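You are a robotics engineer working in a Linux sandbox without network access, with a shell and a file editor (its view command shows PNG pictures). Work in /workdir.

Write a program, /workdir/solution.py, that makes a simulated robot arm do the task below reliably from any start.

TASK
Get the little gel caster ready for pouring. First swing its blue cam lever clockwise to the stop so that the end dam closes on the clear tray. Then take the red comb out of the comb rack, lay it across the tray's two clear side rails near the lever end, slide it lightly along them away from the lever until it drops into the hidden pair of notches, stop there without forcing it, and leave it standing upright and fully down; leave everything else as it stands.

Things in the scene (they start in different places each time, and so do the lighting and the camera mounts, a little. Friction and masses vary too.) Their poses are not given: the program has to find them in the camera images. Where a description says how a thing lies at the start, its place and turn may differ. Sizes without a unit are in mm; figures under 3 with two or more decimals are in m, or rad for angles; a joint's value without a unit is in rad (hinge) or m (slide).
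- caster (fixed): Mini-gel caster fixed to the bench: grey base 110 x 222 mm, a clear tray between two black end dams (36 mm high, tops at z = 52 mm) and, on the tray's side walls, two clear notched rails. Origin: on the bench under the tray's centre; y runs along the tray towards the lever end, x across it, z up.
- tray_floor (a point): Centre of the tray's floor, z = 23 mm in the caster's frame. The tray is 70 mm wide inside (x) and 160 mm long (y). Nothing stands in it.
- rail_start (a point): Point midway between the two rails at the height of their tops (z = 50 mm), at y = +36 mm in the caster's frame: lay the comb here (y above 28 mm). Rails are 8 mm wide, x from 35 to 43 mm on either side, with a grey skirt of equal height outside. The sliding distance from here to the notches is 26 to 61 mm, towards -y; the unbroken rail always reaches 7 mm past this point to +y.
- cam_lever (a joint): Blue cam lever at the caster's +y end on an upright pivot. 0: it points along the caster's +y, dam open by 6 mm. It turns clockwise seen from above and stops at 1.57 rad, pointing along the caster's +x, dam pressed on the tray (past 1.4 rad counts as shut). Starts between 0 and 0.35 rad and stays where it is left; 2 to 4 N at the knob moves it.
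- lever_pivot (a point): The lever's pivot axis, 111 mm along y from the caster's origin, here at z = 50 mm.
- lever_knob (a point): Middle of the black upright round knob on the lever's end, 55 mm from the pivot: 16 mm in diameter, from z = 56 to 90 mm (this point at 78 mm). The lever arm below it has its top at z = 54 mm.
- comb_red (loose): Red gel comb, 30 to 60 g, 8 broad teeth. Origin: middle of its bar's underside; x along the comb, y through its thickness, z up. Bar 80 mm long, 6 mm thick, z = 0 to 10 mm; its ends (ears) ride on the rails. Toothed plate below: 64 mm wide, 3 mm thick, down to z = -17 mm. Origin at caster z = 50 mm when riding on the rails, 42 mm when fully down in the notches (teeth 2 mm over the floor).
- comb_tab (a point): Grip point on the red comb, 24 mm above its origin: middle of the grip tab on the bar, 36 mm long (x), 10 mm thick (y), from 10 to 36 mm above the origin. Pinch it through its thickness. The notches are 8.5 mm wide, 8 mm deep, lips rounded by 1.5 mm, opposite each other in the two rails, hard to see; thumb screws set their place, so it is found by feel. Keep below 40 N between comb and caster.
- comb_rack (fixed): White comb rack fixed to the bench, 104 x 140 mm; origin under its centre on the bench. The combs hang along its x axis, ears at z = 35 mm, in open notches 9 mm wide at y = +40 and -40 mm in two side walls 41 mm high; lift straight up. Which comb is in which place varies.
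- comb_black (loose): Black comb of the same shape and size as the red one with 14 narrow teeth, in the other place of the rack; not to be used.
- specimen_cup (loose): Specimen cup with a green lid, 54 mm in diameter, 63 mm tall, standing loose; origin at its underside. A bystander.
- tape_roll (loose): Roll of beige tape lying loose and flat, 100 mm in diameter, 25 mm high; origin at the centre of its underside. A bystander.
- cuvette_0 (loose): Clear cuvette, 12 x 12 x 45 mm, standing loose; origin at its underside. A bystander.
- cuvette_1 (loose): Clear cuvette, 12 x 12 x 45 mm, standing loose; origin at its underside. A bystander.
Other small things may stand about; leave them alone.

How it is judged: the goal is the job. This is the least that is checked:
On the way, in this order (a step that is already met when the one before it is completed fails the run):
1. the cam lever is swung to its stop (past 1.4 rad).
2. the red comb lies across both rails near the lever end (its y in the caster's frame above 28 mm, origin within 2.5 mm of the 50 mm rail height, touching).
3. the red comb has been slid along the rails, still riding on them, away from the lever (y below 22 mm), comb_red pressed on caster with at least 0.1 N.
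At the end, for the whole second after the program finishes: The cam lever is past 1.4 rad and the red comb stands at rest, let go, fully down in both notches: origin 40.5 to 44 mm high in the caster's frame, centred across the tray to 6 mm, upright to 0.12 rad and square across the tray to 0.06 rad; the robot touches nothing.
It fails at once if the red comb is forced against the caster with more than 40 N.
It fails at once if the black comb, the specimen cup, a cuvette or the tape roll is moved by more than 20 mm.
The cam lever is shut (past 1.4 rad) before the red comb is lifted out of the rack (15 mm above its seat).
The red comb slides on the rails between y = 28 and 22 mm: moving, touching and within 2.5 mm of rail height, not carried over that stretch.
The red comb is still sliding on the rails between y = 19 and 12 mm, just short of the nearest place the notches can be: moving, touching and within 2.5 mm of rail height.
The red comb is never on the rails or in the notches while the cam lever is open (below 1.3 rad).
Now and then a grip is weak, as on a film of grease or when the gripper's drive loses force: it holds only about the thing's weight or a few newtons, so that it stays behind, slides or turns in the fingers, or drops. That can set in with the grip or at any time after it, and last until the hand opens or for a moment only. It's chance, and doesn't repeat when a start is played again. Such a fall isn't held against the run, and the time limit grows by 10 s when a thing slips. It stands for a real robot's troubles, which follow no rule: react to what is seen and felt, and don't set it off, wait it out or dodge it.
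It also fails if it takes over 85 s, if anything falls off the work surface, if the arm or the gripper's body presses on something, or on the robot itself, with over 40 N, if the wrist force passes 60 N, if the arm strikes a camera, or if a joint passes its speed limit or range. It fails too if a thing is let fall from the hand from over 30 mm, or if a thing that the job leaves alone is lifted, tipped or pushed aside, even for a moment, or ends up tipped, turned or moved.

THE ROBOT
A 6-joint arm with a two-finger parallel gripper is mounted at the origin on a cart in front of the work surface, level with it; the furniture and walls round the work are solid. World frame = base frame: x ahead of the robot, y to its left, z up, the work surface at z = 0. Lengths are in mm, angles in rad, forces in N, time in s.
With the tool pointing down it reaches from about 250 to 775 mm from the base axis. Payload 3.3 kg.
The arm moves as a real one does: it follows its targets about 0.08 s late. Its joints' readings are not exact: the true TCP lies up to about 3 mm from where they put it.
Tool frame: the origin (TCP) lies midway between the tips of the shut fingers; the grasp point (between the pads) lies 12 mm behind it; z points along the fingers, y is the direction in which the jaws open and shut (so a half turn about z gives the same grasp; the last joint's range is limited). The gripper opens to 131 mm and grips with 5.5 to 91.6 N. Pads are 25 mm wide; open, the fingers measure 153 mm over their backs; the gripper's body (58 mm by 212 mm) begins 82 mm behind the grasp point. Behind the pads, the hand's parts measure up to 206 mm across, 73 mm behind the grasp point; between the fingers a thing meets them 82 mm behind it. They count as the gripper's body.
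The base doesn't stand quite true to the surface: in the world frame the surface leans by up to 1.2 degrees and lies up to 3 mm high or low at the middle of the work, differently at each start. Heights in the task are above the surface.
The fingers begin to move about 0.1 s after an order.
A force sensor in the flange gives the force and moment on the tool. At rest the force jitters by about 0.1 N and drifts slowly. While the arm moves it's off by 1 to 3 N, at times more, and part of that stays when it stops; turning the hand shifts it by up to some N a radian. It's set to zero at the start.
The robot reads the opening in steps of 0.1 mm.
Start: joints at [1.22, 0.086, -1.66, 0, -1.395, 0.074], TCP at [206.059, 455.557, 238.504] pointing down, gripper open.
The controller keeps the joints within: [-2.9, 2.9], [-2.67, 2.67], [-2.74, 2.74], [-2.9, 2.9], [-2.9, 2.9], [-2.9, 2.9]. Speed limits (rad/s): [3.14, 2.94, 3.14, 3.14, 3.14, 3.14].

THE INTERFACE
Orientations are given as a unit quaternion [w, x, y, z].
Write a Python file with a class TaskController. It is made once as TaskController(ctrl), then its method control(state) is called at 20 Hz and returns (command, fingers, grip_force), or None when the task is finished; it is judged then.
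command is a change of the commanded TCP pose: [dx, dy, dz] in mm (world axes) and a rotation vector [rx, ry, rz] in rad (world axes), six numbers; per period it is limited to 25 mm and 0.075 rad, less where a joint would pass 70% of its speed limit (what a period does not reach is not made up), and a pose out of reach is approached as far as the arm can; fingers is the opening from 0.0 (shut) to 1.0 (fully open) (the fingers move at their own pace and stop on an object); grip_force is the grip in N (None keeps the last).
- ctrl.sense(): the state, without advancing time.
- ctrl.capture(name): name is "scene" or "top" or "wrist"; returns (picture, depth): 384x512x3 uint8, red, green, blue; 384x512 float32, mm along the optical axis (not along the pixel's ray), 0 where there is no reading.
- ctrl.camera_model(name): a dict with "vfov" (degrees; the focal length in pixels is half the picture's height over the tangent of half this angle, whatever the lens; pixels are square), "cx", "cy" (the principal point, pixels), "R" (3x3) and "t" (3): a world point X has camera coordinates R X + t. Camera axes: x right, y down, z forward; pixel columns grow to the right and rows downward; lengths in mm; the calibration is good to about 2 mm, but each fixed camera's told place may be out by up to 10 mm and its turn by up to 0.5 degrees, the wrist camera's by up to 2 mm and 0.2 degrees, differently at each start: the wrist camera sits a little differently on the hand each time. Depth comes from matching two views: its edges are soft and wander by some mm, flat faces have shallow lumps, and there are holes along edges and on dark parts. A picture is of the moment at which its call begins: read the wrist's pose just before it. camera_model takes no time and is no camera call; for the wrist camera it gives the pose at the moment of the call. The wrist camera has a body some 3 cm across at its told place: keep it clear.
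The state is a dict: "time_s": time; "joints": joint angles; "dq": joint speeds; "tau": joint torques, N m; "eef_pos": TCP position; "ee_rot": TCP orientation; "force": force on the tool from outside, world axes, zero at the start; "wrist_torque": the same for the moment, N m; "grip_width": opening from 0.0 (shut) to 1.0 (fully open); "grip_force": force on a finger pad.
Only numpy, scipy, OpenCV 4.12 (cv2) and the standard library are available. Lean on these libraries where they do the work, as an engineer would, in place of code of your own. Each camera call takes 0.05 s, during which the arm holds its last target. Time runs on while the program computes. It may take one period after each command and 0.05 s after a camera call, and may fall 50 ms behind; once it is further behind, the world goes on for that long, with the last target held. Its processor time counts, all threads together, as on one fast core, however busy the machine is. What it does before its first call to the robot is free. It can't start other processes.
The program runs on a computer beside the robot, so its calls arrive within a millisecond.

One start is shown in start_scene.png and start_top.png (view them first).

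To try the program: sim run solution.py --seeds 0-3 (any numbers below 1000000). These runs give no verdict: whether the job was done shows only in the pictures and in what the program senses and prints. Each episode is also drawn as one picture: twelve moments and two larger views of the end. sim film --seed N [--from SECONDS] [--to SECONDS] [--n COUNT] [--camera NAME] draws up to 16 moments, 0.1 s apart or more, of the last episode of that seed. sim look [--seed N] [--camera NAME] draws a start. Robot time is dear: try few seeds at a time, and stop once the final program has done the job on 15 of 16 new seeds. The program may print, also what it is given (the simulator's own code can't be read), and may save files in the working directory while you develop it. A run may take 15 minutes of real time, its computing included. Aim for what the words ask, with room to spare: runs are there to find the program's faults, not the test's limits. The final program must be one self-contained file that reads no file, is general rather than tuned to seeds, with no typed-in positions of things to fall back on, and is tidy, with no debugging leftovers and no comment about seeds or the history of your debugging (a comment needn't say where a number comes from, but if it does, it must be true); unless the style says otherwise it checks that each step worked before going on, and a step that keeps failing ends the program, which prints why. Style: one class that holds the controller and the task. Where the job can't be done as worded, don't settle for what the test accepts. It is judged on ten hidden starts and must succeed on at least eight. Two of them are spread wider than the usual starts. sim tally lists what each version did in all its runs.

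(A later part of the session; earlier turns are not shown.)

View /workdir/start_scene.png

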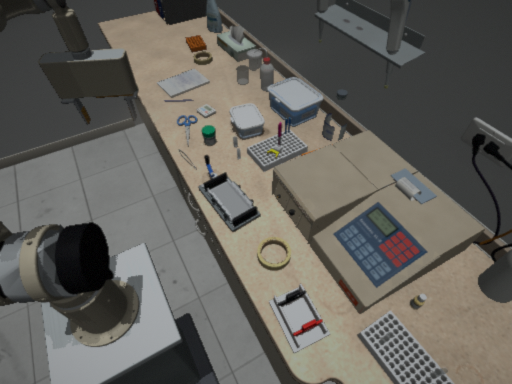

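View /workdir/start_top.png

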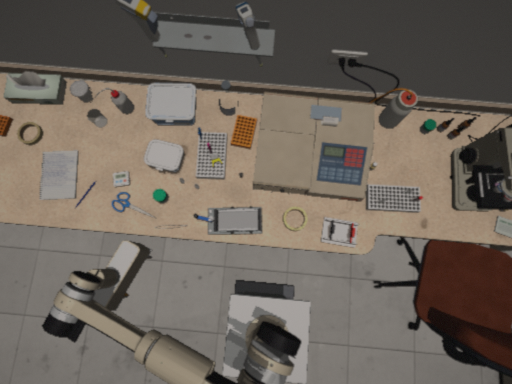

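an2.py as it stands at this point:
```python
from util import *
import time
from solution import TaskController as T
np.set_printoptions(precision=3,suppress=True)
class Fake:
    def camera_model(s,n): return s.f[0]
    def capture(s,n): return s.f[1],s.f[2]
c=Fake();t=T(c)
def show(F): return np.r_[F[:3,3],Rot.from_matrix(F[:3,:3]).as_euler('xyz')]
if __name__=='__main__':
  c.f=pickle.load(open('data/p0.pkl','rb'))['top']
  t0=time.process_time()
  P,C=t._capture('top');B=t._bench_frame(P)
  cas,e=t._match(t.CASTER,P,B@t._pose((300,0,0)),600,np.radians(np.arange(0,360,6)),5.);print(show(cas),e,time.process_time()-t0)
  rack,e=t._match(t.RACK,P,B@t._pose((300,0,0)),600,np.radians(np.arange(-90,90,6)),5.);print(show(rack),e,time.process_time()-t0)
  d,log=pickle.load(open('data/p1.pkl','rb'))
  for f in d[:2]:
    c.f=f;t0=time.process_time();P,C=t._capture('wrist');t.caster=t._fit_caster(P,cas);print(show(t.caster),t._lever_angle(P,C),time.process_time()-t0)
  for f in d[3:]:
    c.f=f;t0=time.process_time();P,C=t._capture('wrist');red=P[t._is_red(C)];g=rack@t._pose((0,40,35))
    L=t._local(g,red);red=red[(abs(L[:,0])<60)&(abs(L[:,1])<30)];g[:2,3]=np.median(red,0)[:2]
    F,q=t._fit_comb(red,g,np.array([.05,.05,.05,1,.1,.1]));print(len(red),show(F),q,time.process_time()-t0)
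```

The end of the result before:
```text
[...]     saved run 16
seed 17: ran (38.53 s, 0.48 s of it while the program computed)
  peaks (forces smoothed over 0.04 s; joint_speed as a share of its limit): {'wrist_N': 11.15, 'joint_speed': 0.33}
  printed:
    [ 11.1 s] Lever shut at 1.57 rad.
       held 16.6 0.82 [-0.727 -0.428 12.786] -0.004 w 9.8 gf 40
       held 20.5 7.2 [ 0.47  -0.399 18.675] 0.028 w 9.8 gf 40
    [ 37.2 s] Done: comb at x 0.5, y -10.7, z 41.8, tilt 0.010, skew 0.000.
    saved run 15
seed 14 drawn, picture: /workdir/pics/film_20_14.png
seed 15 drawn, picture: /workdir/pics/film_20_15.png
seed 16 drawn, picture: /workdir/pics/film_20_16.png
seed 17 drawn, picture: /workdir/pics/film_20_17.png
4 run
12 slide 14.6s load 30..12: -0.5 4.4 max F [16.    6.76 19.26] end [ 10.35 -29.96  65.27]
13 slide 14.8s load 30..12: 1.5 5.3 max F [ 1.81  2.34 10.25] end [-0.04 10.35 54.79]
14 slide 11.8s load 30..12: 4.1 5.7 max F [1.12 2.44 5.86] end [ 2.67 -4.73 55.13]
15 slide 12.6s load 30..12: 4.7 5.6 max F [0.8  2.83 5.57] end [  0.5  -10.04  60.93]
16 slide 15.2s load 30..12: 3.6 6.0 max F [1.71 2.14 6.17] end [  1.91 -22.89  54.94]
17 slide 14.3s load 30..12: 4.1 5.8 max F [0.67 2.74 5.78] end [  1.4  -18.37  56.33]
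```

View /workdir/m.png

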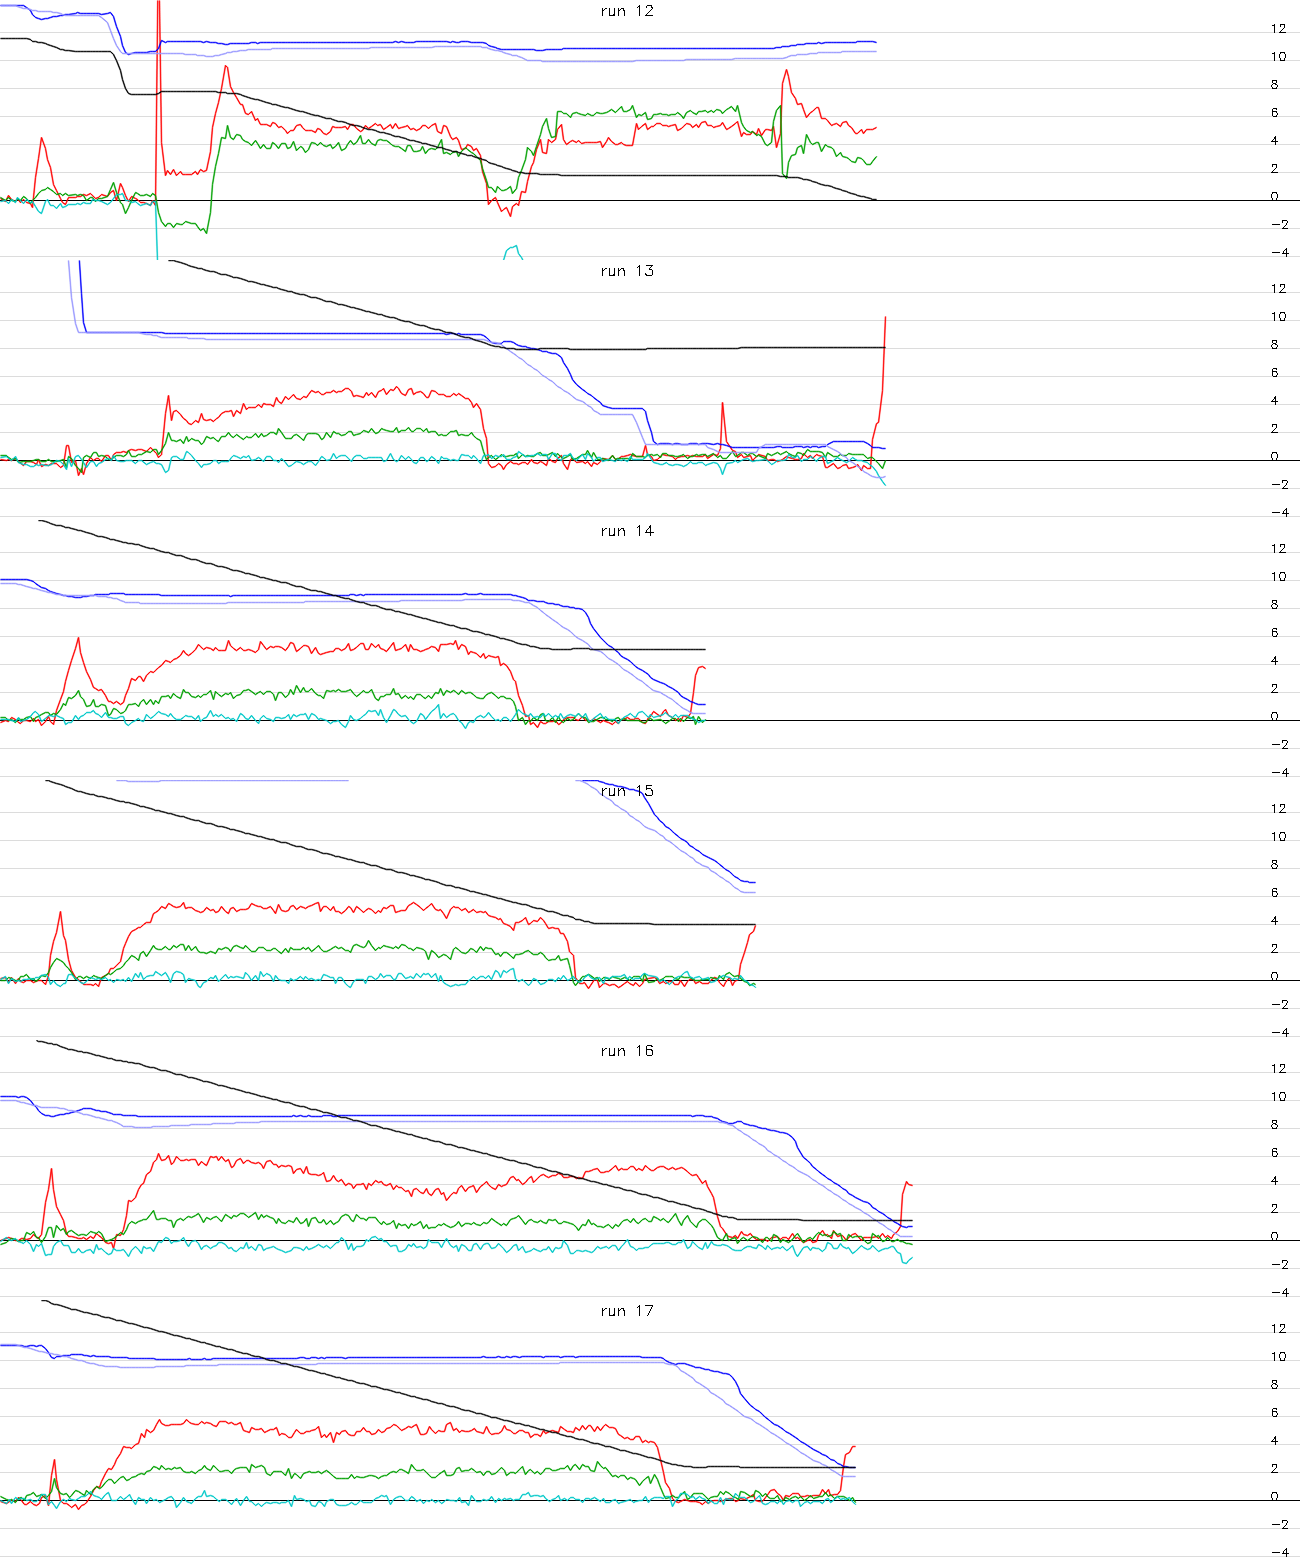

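```bash
cd /workdir; cat > an10.py <<'E'
from an2 import *
np.set_printoptions(precision=2,suppress=True,linewidth=190)
fr,log=pickle.load(open('data/run12.pkl','rb'))
for i,l in enumerate(log):
    s=l[0];t.state=s;T_=t._tool();e=Rot.from_matrix(T_[:3,:3]@l[1][:3,:3].T).as_rotvec()
    if (16<s['time_s']<21 and i%3==0) or (s['time_s']>21 and i%25==0) or abs(s['force']).max()>15: print('%.2f'%s['time_s'],l[3][1:3],t._local(l[2],l[1][:3,3]),t._local(l[2],s['eef_pos']),e,s['force'].round(1),s['joints'])
fr,log=pickle.load(open('data/run14.pkl','rb'))
a=[];b=[]
for f in fr:
    if f[3]['grip_width']>.2: continue
    p=f[1][145:215,236:276];z=f[2][145:215,236:276];hsv=cv2.cvtColor(p,cv2.COLOR_RGB2HSV);m=t._is_red(hsv.reshape(-1,3)).reshape(z.shape)
    q=p[...,::-1].copy();q[m]=(255,255,255);q[m&(z==0)]=(255,0,0);q[~m&(z==0)]=(0,0,0)
    a.append(p[...,::-1]);b.append(q)
cv2.imwrite('m.png',cv2.resize(np.vstack([np.hstack(a[:8]),np.hstack(b[:8])]),None,fx=5,fy=5,interpolation=0))
E
python3 an10.py
```

View /workdir/m.png

View /workdir/pics/film_15_12.png

```text
16.03 ['_set_comb', '_lift'] [  86.78 -410.99   96.06] [  87.08 -410.08   87.37] [-0.  0.  0.] [ 0.8  0.9 -0. ] [-0.76  0.19 -1.92  0.55 -0.9  -1.43]
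16.18 ['_set_comb', '_lift'] [  86.79 -411.     97.18] [  87.94 -411.13   99.24] [-0. -0.  0.] [0.3 1.1 0.3] [-0.76  0.17 -1.91  0.54 -0.92 -1.42]
16.38 ['_set_comb', '_lay'] [  86.79 -411.    101.53] [  87.68 -411.24   99.54] [-0. -0. -0.] [ 0.8  0.5 -0.7] [-0.77  0.17 -1.91  0.54 -0.92 -1.42]
16.53 ['_set_comb', '_lay'] [  86.79 -411.    116.2 ] [  85.3  -409.69  101.91] [ 0.  0. -0.] [-0.4  1.7 -2.6] [-0.77  0.17 -1.91  0.54 -0.94 -1.41]
16.68 ['_set_comb', '_lay'] [  86.79 -411.    125.  ] [  86.37 -410.93  118.35] [ 0.  0. -0.] [ 1.2  0.3 -0.3] [-0.77  0.14 -1.9   0.52 -0.96 -1.39]
16.83 ['_set_comb', '_lay'] [  85.51 -403.72  124.97] [  87.7  -412.12  127.64] [-0. -0.  0.] [-0.4  0.7 -0.5] [-0.77  0.13 -1.89  0.52 -0.97 -1.38]
16.98 ['_set_comb', '_lay'] [  81.94 -383.42  124.9 ] [  85.49 -402.93  126.8 ] [ 0.   -0.    0.01] [-0.9 -0.8 -0.7] [-0.75  0.11 -1.91  0.52 -0.96 -1.35]
17.13 ['_set_comb', '_lay'] [  76.49 -352.4   124.78] [  80.47 -378.84  125.28] [0.   0.   0.02] [-0.3 -0.2 -1.5] [-0.71  0.06 -1.97  0.51 -0.93 -1.29]
17.28 ['_set_comb', '_lay'] [  69.55 -312.95  124.63] [  74.92 -345.98  125.52] [0.   0.   0.03] [ 0.5  0.2 -1.1] [-0.64 -0.01 -2.05  0.49 -0.88 -1.19]
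17.43 ['_set_comb', '_lay'] [  61.54 -267.37  124.46] [  67.65 -305.13  125.42] [0.   0.   0.03] [-0.8  0.1 -0.1] [-0.54 -0.1  -2.13  0.46 -0.82 -1.03]
17.58 ['_set_comb', '_lay'] [  52.85 -217.96  124.27] [  59.36 -258.77  125.36] [0.   0.   0.04] [ 1.1  0.7 -0.9] [-0.4  -0.19 -2.22  0.38 -0.75 -0.81]
17.73 ['_set_comb', '_lay'] [  43.89 -167.02  124.08] [  50.54 -209.36  125.43] [0.   0.   0.04] [-0.7 -0.6 -2. ] [-0.23 -0.27 -2.3   0.26 -0.69 -0.52]
17.88 ['_set_comb', '_lay'] [  35.07 -116.85  123.89] [  42.38 -163.13  125.53] [0.   0.   0.04] [-0.4  0.9  0. ] [-0.04 -0.32 -2.35  0.1  -0.65 -0.19]
18.03 ['_set_comb', '_lay'] [ 26.79 -69.74 123.71] [  35.12 -120.74  125.29] [0.   0.   0.05] [ 0.5  1.2 -0.5] [ 0.13 -0.34 -2.39 -0.07 -0.63  0.14]
18.18 ['_set_comb', '_lay'] [ 19.45 -27.99 123.55] [ 30.14 -76.07 128.22] [ 0.01 -0.01  0.05] [ 2.   0.9 -0.5] [ 0.3  -0.34 -2.4  -0.23 -0.64  0.47]
18.33 ['_set_comb', '_lay'] [ 13.46   6.1  123.42] [ 20.08 -36.47 124.96] [ 0.   -0.    0.04] [ 0.9  1.6 -0.8] [ 0.45 -0.3  -2.39 -0.36 -0.66  0.74]
18.48 ['_set_comb', '_lay'] [  9.21  30.23 123.33] [ 14.43  -3.84 124.46] [ 0.   -0.    0.04] [-0.4  2.1 -1.2] [ 0.55 -0.26 -2.37 -0.43 -0.69  0.93]
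18.63 ['_set_comb', '_lay'] [  7.13  42.1  123.29] [ 10.7   18.28 124.22] [ 0.   -0.    0.03] [-0.   1.5 -0.6] [ 0.62 -0.22 -2.34 -0.48 -0.71  1.04]
18.78 ['_set_comb', '_lay'] [  6.98  42.94 123.28] [  9.11  27.56 123.96] [ 0.   -0.    0.02] [ 0.5  2.2 -0.7] [ 0.64 -0.2  -2.33 -0.49 -0.72  1.08]
19.03 ['_set_comb', '_lay'] [  7.07  42.91 114.4 ] [  9.32  27.56 123.38] [ 0.   -0.    0.01] [-0.   0.7  0. ] [ 0.65 -0.2  -2.33 -0.49 -0.73  1.09]
19.18 ['_set_comb', '_lay'] [ 7.25 42.85 97.92] [ 11.44  30.8  115.35] [ 0.   -0.01  0.02] [-0.1  2.4  0.4] [ 0.64 -0.18 -2.33 -0.5  -0.7   1.1 ]
19.33 ['_set_comb', '_lay'] [ 7.34 42.82 89.04] [ 9.77 28.75 95.51] [-0.   -0.    0.02] [ 1.1  2.2 -0.8] [ 0.64 -0.14 -2.35 -0.52 -0.66  1.13]
19.48 ['_set_comb', '_lay'] [ 7.34 42.82 89.04] [ 8.97 27.12 87.21] [-0.    0.01  0.02] [ 0.2  1.2 -1.1] [ 0.63 -0.13 -2.35 -0.53 -0.64  1.13]
19.68 ['_set_comb', '_lay'] [ 7.34 42.82 85.16] [ 9.46 27.53 87.43] [-0.    0.    0.02] [ 0.2  1.2 -0.6] [ 0.63 -0.13 -2.35 -0.53 -0.64  1.14]
19.83 ['_set_comb', '_lay'] [ 7.34 42.82 77.97] [11.31 29.22 86.46] [ 0.   -0.    0.02] [0.9 1.2 0. ] [ 0.63 -0.12 -2.36 -0.54 -0.63  1.15]
19.93 ['_set_comb', '_lay'] [11.8  29.41 82.07] [11.8  29.41 82.07] [0. 0. 0.] [-8.3  0.4 27.9] [ 0.63 -0.11 -2.36 -0.55 -0.62  1.16]
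19.98 ['_set_comb', '_lay'] [11.8  29.41 82.07] [13.57 29.87 81.6 ] [-0.   -0.    0.01] [-7.1 10.9 24.7] [ 0.63 -0.11 -2.36 -0.56 -0.61  1.15]
20.13 ['_set_comb', '_lay'] [11.67 29.79 83.33] [16.29 15.24 83.1 ] [ 0.   -0.    0.02] [0.1 1.1 5.3] [ 0.59 -0.13 -2.38 -0.53 -0.6   1.09]
20.33 ['_set_comb', '_lay'] [10.15 34.13 97.82] [14.96 14.01 83.34] [-0.   -0.01  0.02] [1.8 1.4 0.4] [ 0.59 -0.14 -2.38 -0.52 -0.6   1.08]
20.48 ['_set_comb', '_lay'] [  8.11  39.92 117.14] [10.86 15.56 96.04] [-0.   -0.    0.02] [ 1.   1.1 -1.2] [ 0.6  -0.16 -2.35 -0.48 -0.66  1.05]
20.63 ['_set_comb', '_lay'] [  7.1   42.82 126.8 ] [ 10.9   22.88 116.82] [-0.   -0.    0.02] [ 0.8  0.5 -0.2] [ 0.62 -0.18 -2.31 -0.45 -0.73  1.03]
20.78 ['_set_comb', '_lay'] [  7.1   42.81 125.5 ] [ 10.58  26.26 125.36] [-0.    0.    0.01] [ 0.8  0.9 -0. ] [ 0.63 -0.18 -2.29 -0.44 -0.75  1.02]
21.23 ['_set_comb', '_lay'] [ 7.19 42.8  90.15] [ 10.07  30.09 103.59] [ 0.   -0.    0.02] [-0.5  1.4 -0.3] [ 0.63 -0.14 -2.32 -0.46 -0.69  1.06]
21.88 ['_set_comb', '_lay'] [10.9  28.67 82.59] [10.9  28.67 82.59] [0. 0. 0.] [-5.4  1.7 19.7] [ 0.62 -0.11 -2.34 -0.5  -0.63  1.11]
21.93 ['_set_comb', '_lay'] [10.9  28.67 82.59] [12.34 28.7  81.84] [-0.   -0.    0.01] [-7.5  8.4 26.7] [ 0.62 -0.11 -2.34 -0.51 -0.63  1.1 ]
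22.58 ['_set_comb', '_lay'] [  7.22  42.97 126.74] [ 10.74  23.18 117.12] [-0.    0.    0.02] [ 0.3  0.9 -0.2] [ 0.61 -0.17 -2.3  -0.44 -0.73  1.02]
23.98 ['_set_comb', '_lay'] [ 6.5  42.81 73.74] [ 8.42 28.49 74.39] [0.   0.   0.02] [-0.3  1.3 -0.9] [ 0.63 -0.09 -2.35 -0.52 -0.62  1.13]
25.33 ['_set_comb', '_slide'] [ 6.51 41.44 67.6 ] [ 9.14 27.21 67.54] [0.   0.   0.01] [ 0.3  1.1 -0.4] [ 0.62 -0.08 -2.36 -0.53 -0.6   1.14]
26.68 ['_set_comb', '_slide'] [ 6.85 32.4  66.13] [ 9.33 23.03 67.37] [0.   0.01 0.01] [0.4 2.1 0.4] [ 0.61 -0.09 -2.37 -0.53 -0.6   1.13]
27.48 ['_set_comb', '_slide'] [ 7.38 23.56 64.46] [ 9.95  8.01 64.84] [0.   0.   0.01] [-6.2  1.4 19. ] [ 0.58 -0.11 -2.4  -0.54 -0.56  1.1 ]
27.93 ['_set_comb', '_slide'] [ 7.38 23.28 64.43] [10.54  8.83 65.29] [ 0.   -0.    0.02] [-10.7   1.2   1.5] [ 0.58 -0.11 -2.4  -0.54 -0.56  1.1 ]
29.23 ['_set_comb', '_slide'] [ 7.38 17.16 64.77] [10.55  5.07 65.23] [-0.    0.    0.02] [-10.7   6.8   5.1] [ 0.57 -0.12 -2.41 -0.54 -0.56  1.08]
30.48 ['_set_comb', '_slide'] [ 7.38 10.28 64.83] [10.54 -1.85 65.25] [-0.    0.    0.02] [-11.3   7.1   4.9] [ 0.55 -0.13 -2.42 -0.53 -0.56  1.06]
31.73 ['_set_comb', '_slide'] [ 7.38  3.41 64.91] [10.51 -8.87 65.28] [-0.    0.    0.02] [-10.4   6.3   4.8] [ 0.54 -0.14 -2.42 -0.52 -0.55  1.04]
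32.98 ['_set_comb', '_slide'] [ 7.38 -3.47 64.82] [ 10.49 -16.5   65.05] [-0.    0.    0.02] [-5.   3.  -0.5] [ 0.52 -0.15 -2.43 -0.51 -0.55  1.02]
34.23 ['_set_comb', '_slide'] [ 7.38 -7.82 63.92] [ 10.51 -21.21  64.8 ] [ 0.   -0.    0.02] [-8.   8.7  4. ] [ 0.51 -0.16 -2.44 -0.5  -0.54  1.  ]
35.48 ['_set_comb', '_slide'] [ 7.38 -6.19 63.93] [ 10.51 -21.21  64.81] [ 0.   -0.    0.01] [-8.4  8.7  4.7] [ 0.51 -0.16 -2.44 -0.5  -0.54  1.  ]
36.73 ['_set_comb', '_slide'] [ 7.38 -5.64 64.05] [ 10.51 -21.21  64.82] [ 0.01 -0.    0.01] [-8.5  8.8  4.9] [ 0.51 -0.16 -2.44 -0.5  -0.54  1.01]
37.98 ['_set_comb', '_slide'] [ 7.38 -8.5  64.26] [ 10.5  -21.79  64.97] [ 0.   -0.    0.02] [-12.2   5.7   8.5] [ 0.51 -0.16 -2.44 -0.5  -0.54  1.  ]
39.23 ['_set_comb', '_slide'] [  7.38 -15.3   64.59] [ 10.35 -28.9   65.29] [0.   0.   0.02] [-7.   5.2  4.5] [ 0.49 -0.17 -2.45 -0.49 -0.54  0.97]
40.48 ['_set_comb', '_find_comb'] [  6.14 -16.7  125.  ] [ 10.48 -33.4  121.63] [ 0.   -0.01  0.01] [-0.1  0.9  0.4] [ 0.49 -0.29 -2.39 -0.39 -0.7   0.85]
41.78 ['_set_comb', '_grasp'] [-24.58 -31.81 110.98] [-40.46 -48.83 118.24] [0.02 0.12 0.01] [-0.   0.6  0.7] [ 0.37 -0.21 -2.22 -0.07 -1.01  0.5 ]
42.58 ['_set_comb', '_release'] [ 12.59 -44.2   88.77] [ 13.98 -43.19  87.05] [-0.   -0.    0.01] [-31.5  17.4  48.8] [ 0.45 -0.25 -2.45 -0.43 -0.58  0.85]
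42.63 ['_set_comb', '_release'] [ 12.59 -44.2   88.77] [ 15.01 -48.65  87.31] [-0.01 -0.    0.03] [-28.4   4.3  40.3] [ 0.43 -0.25 -2.45 -0.41 -0.57  0.8 ]
43.03 ['_set_comb', '_release'] [ 12.59 -44.2   90.01] [ 15.9  -57.08  88.8 ] [-0.    0.    0.02] [0.4 0.4 4.7] [ 0.4  -0.26 -2.45 -0.38 -0.57  0.76]
44.28 ['_set_comb', '_find_comb'] [-59.89 -49.09 125.  ] [-57.04 -62.81 125.18] [ 0.01 -0.    0.02] [-0.2  0.7 -0.6] [ 0.31 -0.16 -2.15 -0.   -1.14  0.38]
```

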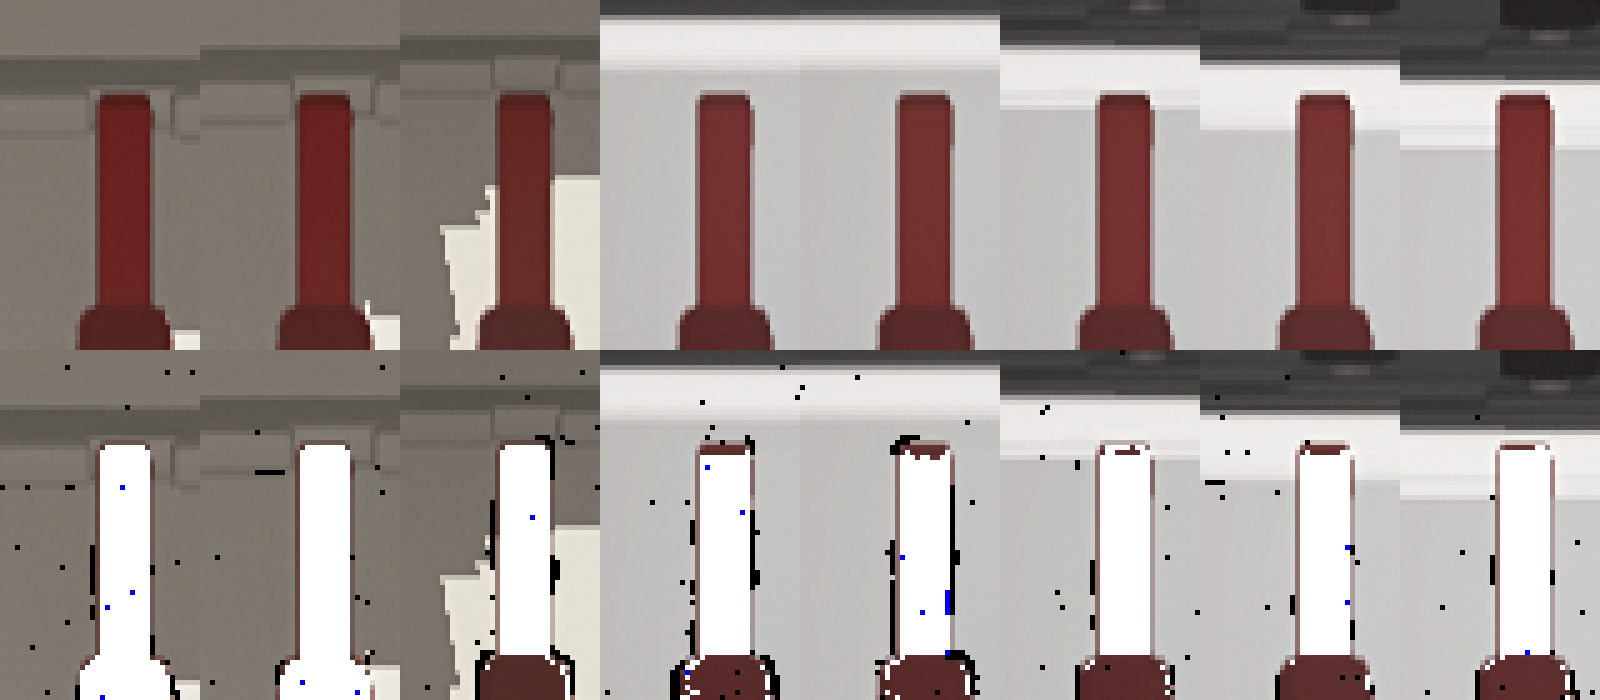

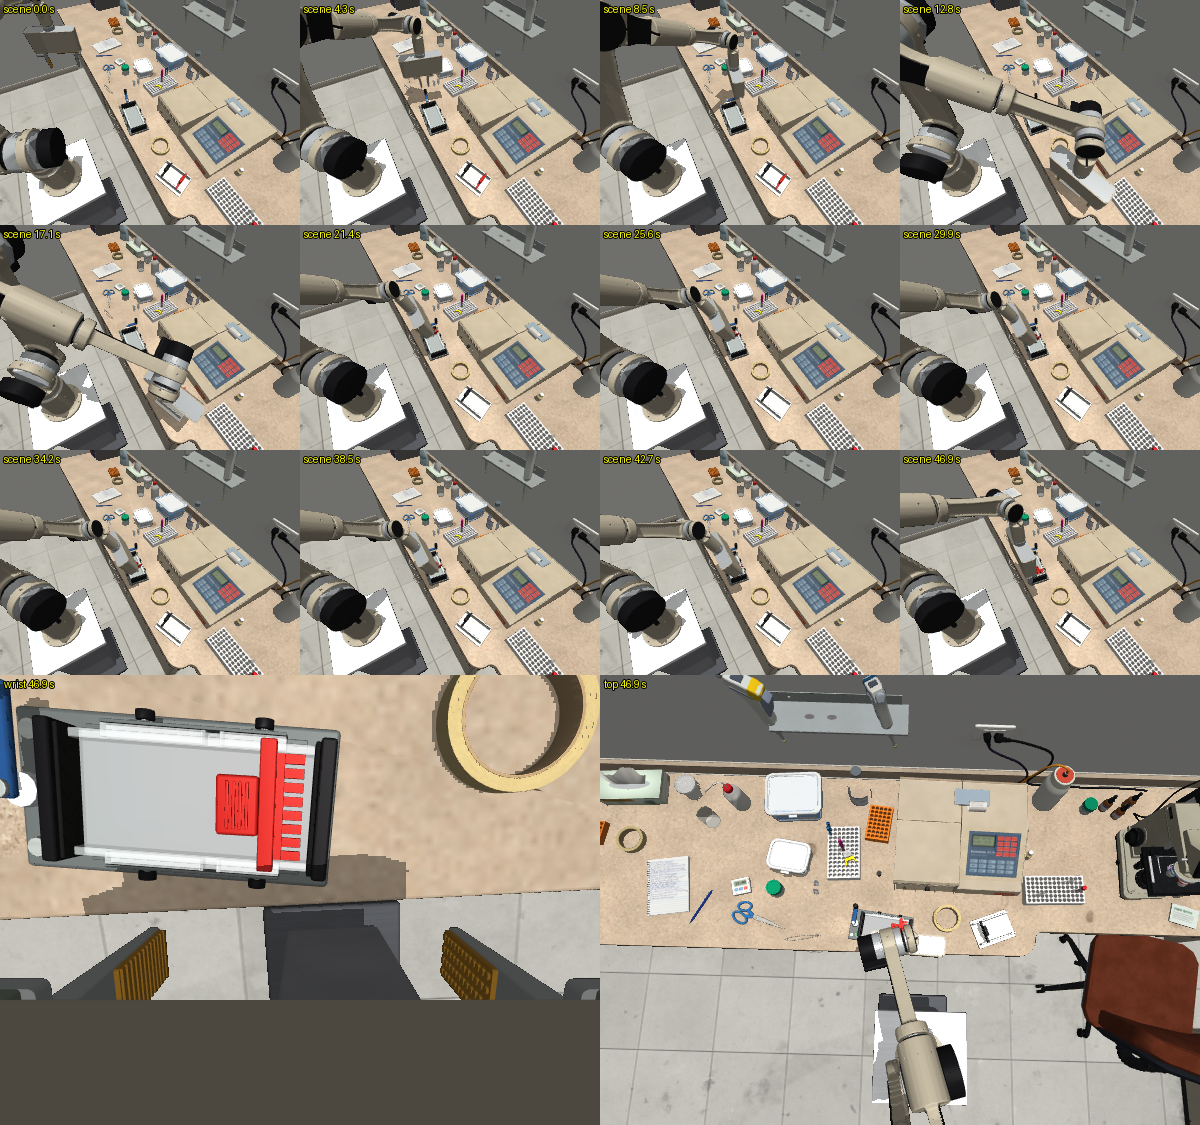

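```bash
cd /workdir; cat > an11.py <<'E'
from an2 import *
np.set_printoptions(precision=0,suppress=True,linewidth=190)
c.sense=lambda:c.f[3]
for k in list(range(2,18)):
    fr,log=pickle.load(open(f'data/run{k}.pkl','rb'));cas=log[-1][2]
    tab=[];bench=[];blue=[];pad=[];dam=[]
    for f in fr[2:]:
        c.f=f;P,C=t._capture('wrist');L=t._local(t._tool(),P);Q=t._local(cas,P);C=C.astype(int);C[:,0]=(C[:,0]+90)%180-90
        if f[3]['grip_force']>35 and k not in(9,10,12):
            m=(abs(L[:,1])<2)&(abs(L[:,0])<30)&(L[:,2]>-30)&(L[:,2]<8);tab.append(C[m])
        if f[3]['grip_width']>.9:
            bench.append(C[abs(Q[:,2])<1.5][::10]);pad.append(C[(L[:,2]<0)&(L[:,2]>-30)&(abs(L[:,1])<68)&(abs(L[:,0])<10)&(C[:,1]>90)])
            r=np.hypot(Q[:,0],Q[:,1]-111);m=(r>18)&(r<40)&(abs(Q[:,2]-54)<1)&(Q[:,1]>105);blue.append(C[m]);dam.append(C[(abs(Q[:,0])<40)&(abs(Q[:,1]-88)<3)&(Q[:,2]>50)])
    b=np.vstack(bench);B=np.vstack(blue);D=np.vstack(dam)
    print(k,'tab',np.percentile(np.vstack(tab),[1,99],axis=0).ravel() if tab else None,'bench h',np.percentile(b[:,0],[.5,50]),'false',((abs(b[:,0])<7)&(b[:,1]>85)).sum(),'pad h',np.percentile(np.vstack(pad)[:,0],2).round(),'blue',np.percentile(B,[15,85],axis=0).ravel(),'damS',np.percentile(D[:,1],95).round())
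fr,log=pickle.load(open('data/run13.pkl','rb'))
print([(round(l[0]['time_s'],2),round(l[0]['grip_force'])) for l in log if 34.6<l[0]['time_s']<35.8])
fr,log=pickle.load(open('data/run15.pkl','rb'))
print([(round(l[0]['time_s'],2),round(l[0]['grip_force'],1)) for l in log if 16.6<l[0]['time_s']<21 and l[0]['grip_force']<38])
E
python3 an11.py
```

```text
2 tab [  0. 211.  50.   2. 233. 183.] bench h [13. 15.] false 0 pad h 16.0 blue [-71. 186.  91. -70. 190. 136.] damS 57.0
3 tab [  0. 210.  57.   1. 230. 134.] bench h [14. 18.] false 0 pad h 15.0 blue [-72. 181. 187. -71. 184. 209.] damS 66.0
4 tab [  0. 208.  72.   1. 224. 102.] bench h [14. 16.] false 0 pad h 16.0 blue [-71. 184. 147. -71. 187. 167.] damS 39.0
5 tab [ -1. 152.  60.   1. 214. 215.] bench h [13. 15.] false 0 pad h 15.0 blue [-72. 184. 151. -72. 188. 177.] damS 28.0
6 tab [  0. 211.  54.   1. 237. 191.] bench h [14. 16.] false 0 pad h 16.0 blue [-71. 188. 112. -71. 192. 122.] damS 40.0
7 tab [  0. 211.  60.   1. 239. 122.] bench h [13. 15.] false 0 pad h 15.0 blue [-71. 185. 145. -71. 189. 162.] damS 28.0
8 tab [  0. 216.  64.   1. 242. 122.] bench h [13. 15.] false 0 pad h 15.0 blue [-72. 181. 136. -72. 185. 149.] damS 38.0
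9 tab None bench h [14. 15.] false 0 pad h 14.0 blue [-70. 142. 115. -69. 155. 132.] damS 54.0
10 tab None bench h [14. 16.] false 0 pad h 16.0 blue [-72. 183. 127. -72. 187. 138.] damS 67.0
11 tab [  0. 214.  84.   1. 228. 181.] bench h [12. 14.] false 0 pad h 16.0 blue [-71. 185. 114. -70. 189. 131.] damS 46.0
12 tab None bench h [14. 16.] false 0 pad h 16.0 blue [-72. 186. 130. -71. 190. 162.] damS 43.0
13 tab [  0. 162.  93.   2. 203. 138.] bench h [13. 16.] false 0 pad h 16.0 blue [-70. 169. 131. -70. 176. 145.] damS 50.0
14 tab [  0. 126.  83.   2. 205. 231.] bench h [13. 15.] false 0 pad h 15.0 blue [-71. 146.  54. -69. 159.  58.] damS 60.0
15 tab [  0. 213.  78.   1. 228. 222.] bench h [14. 16.] false 0 pad h 15.0 blue [-73. 181. 105. -72. 185. 120.] damS 28.0
16 tab [ -1. 133.  72.   2. 202. 170.] bench h [13. 15.] false 0 pad h 14.0 blue [-71. 187. 148. -70. 191. 164.] damS 29.0
17 tab [ -1. 127.  59.   2. 211. 192.] bench h [13. 15.] false 0 pad h 14.0 blue [-70. 151. 129. -69. 161. 144.] damS 20.0
[(34.64, 0), (34.69, 0), (34.74, 0), (34.79, 40), (34.84, 40), (34.89, 40), (34.94, 40), (34.99, 40), (35.04, 40), (35.09, 40), (35.14, 40), (35.19, 40), (35.29, 40), (35.34, 40), (35.39, 40), (35.44, 40), (35.49, 13), (35.59, 4), (35.64, 4), (35.69, 0), (35.74, 0), (35.79, 0)]
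[(20.28, 16.9), (20.33, 4.7), (20.38, 3.9), (20.43, 3.8)]
```

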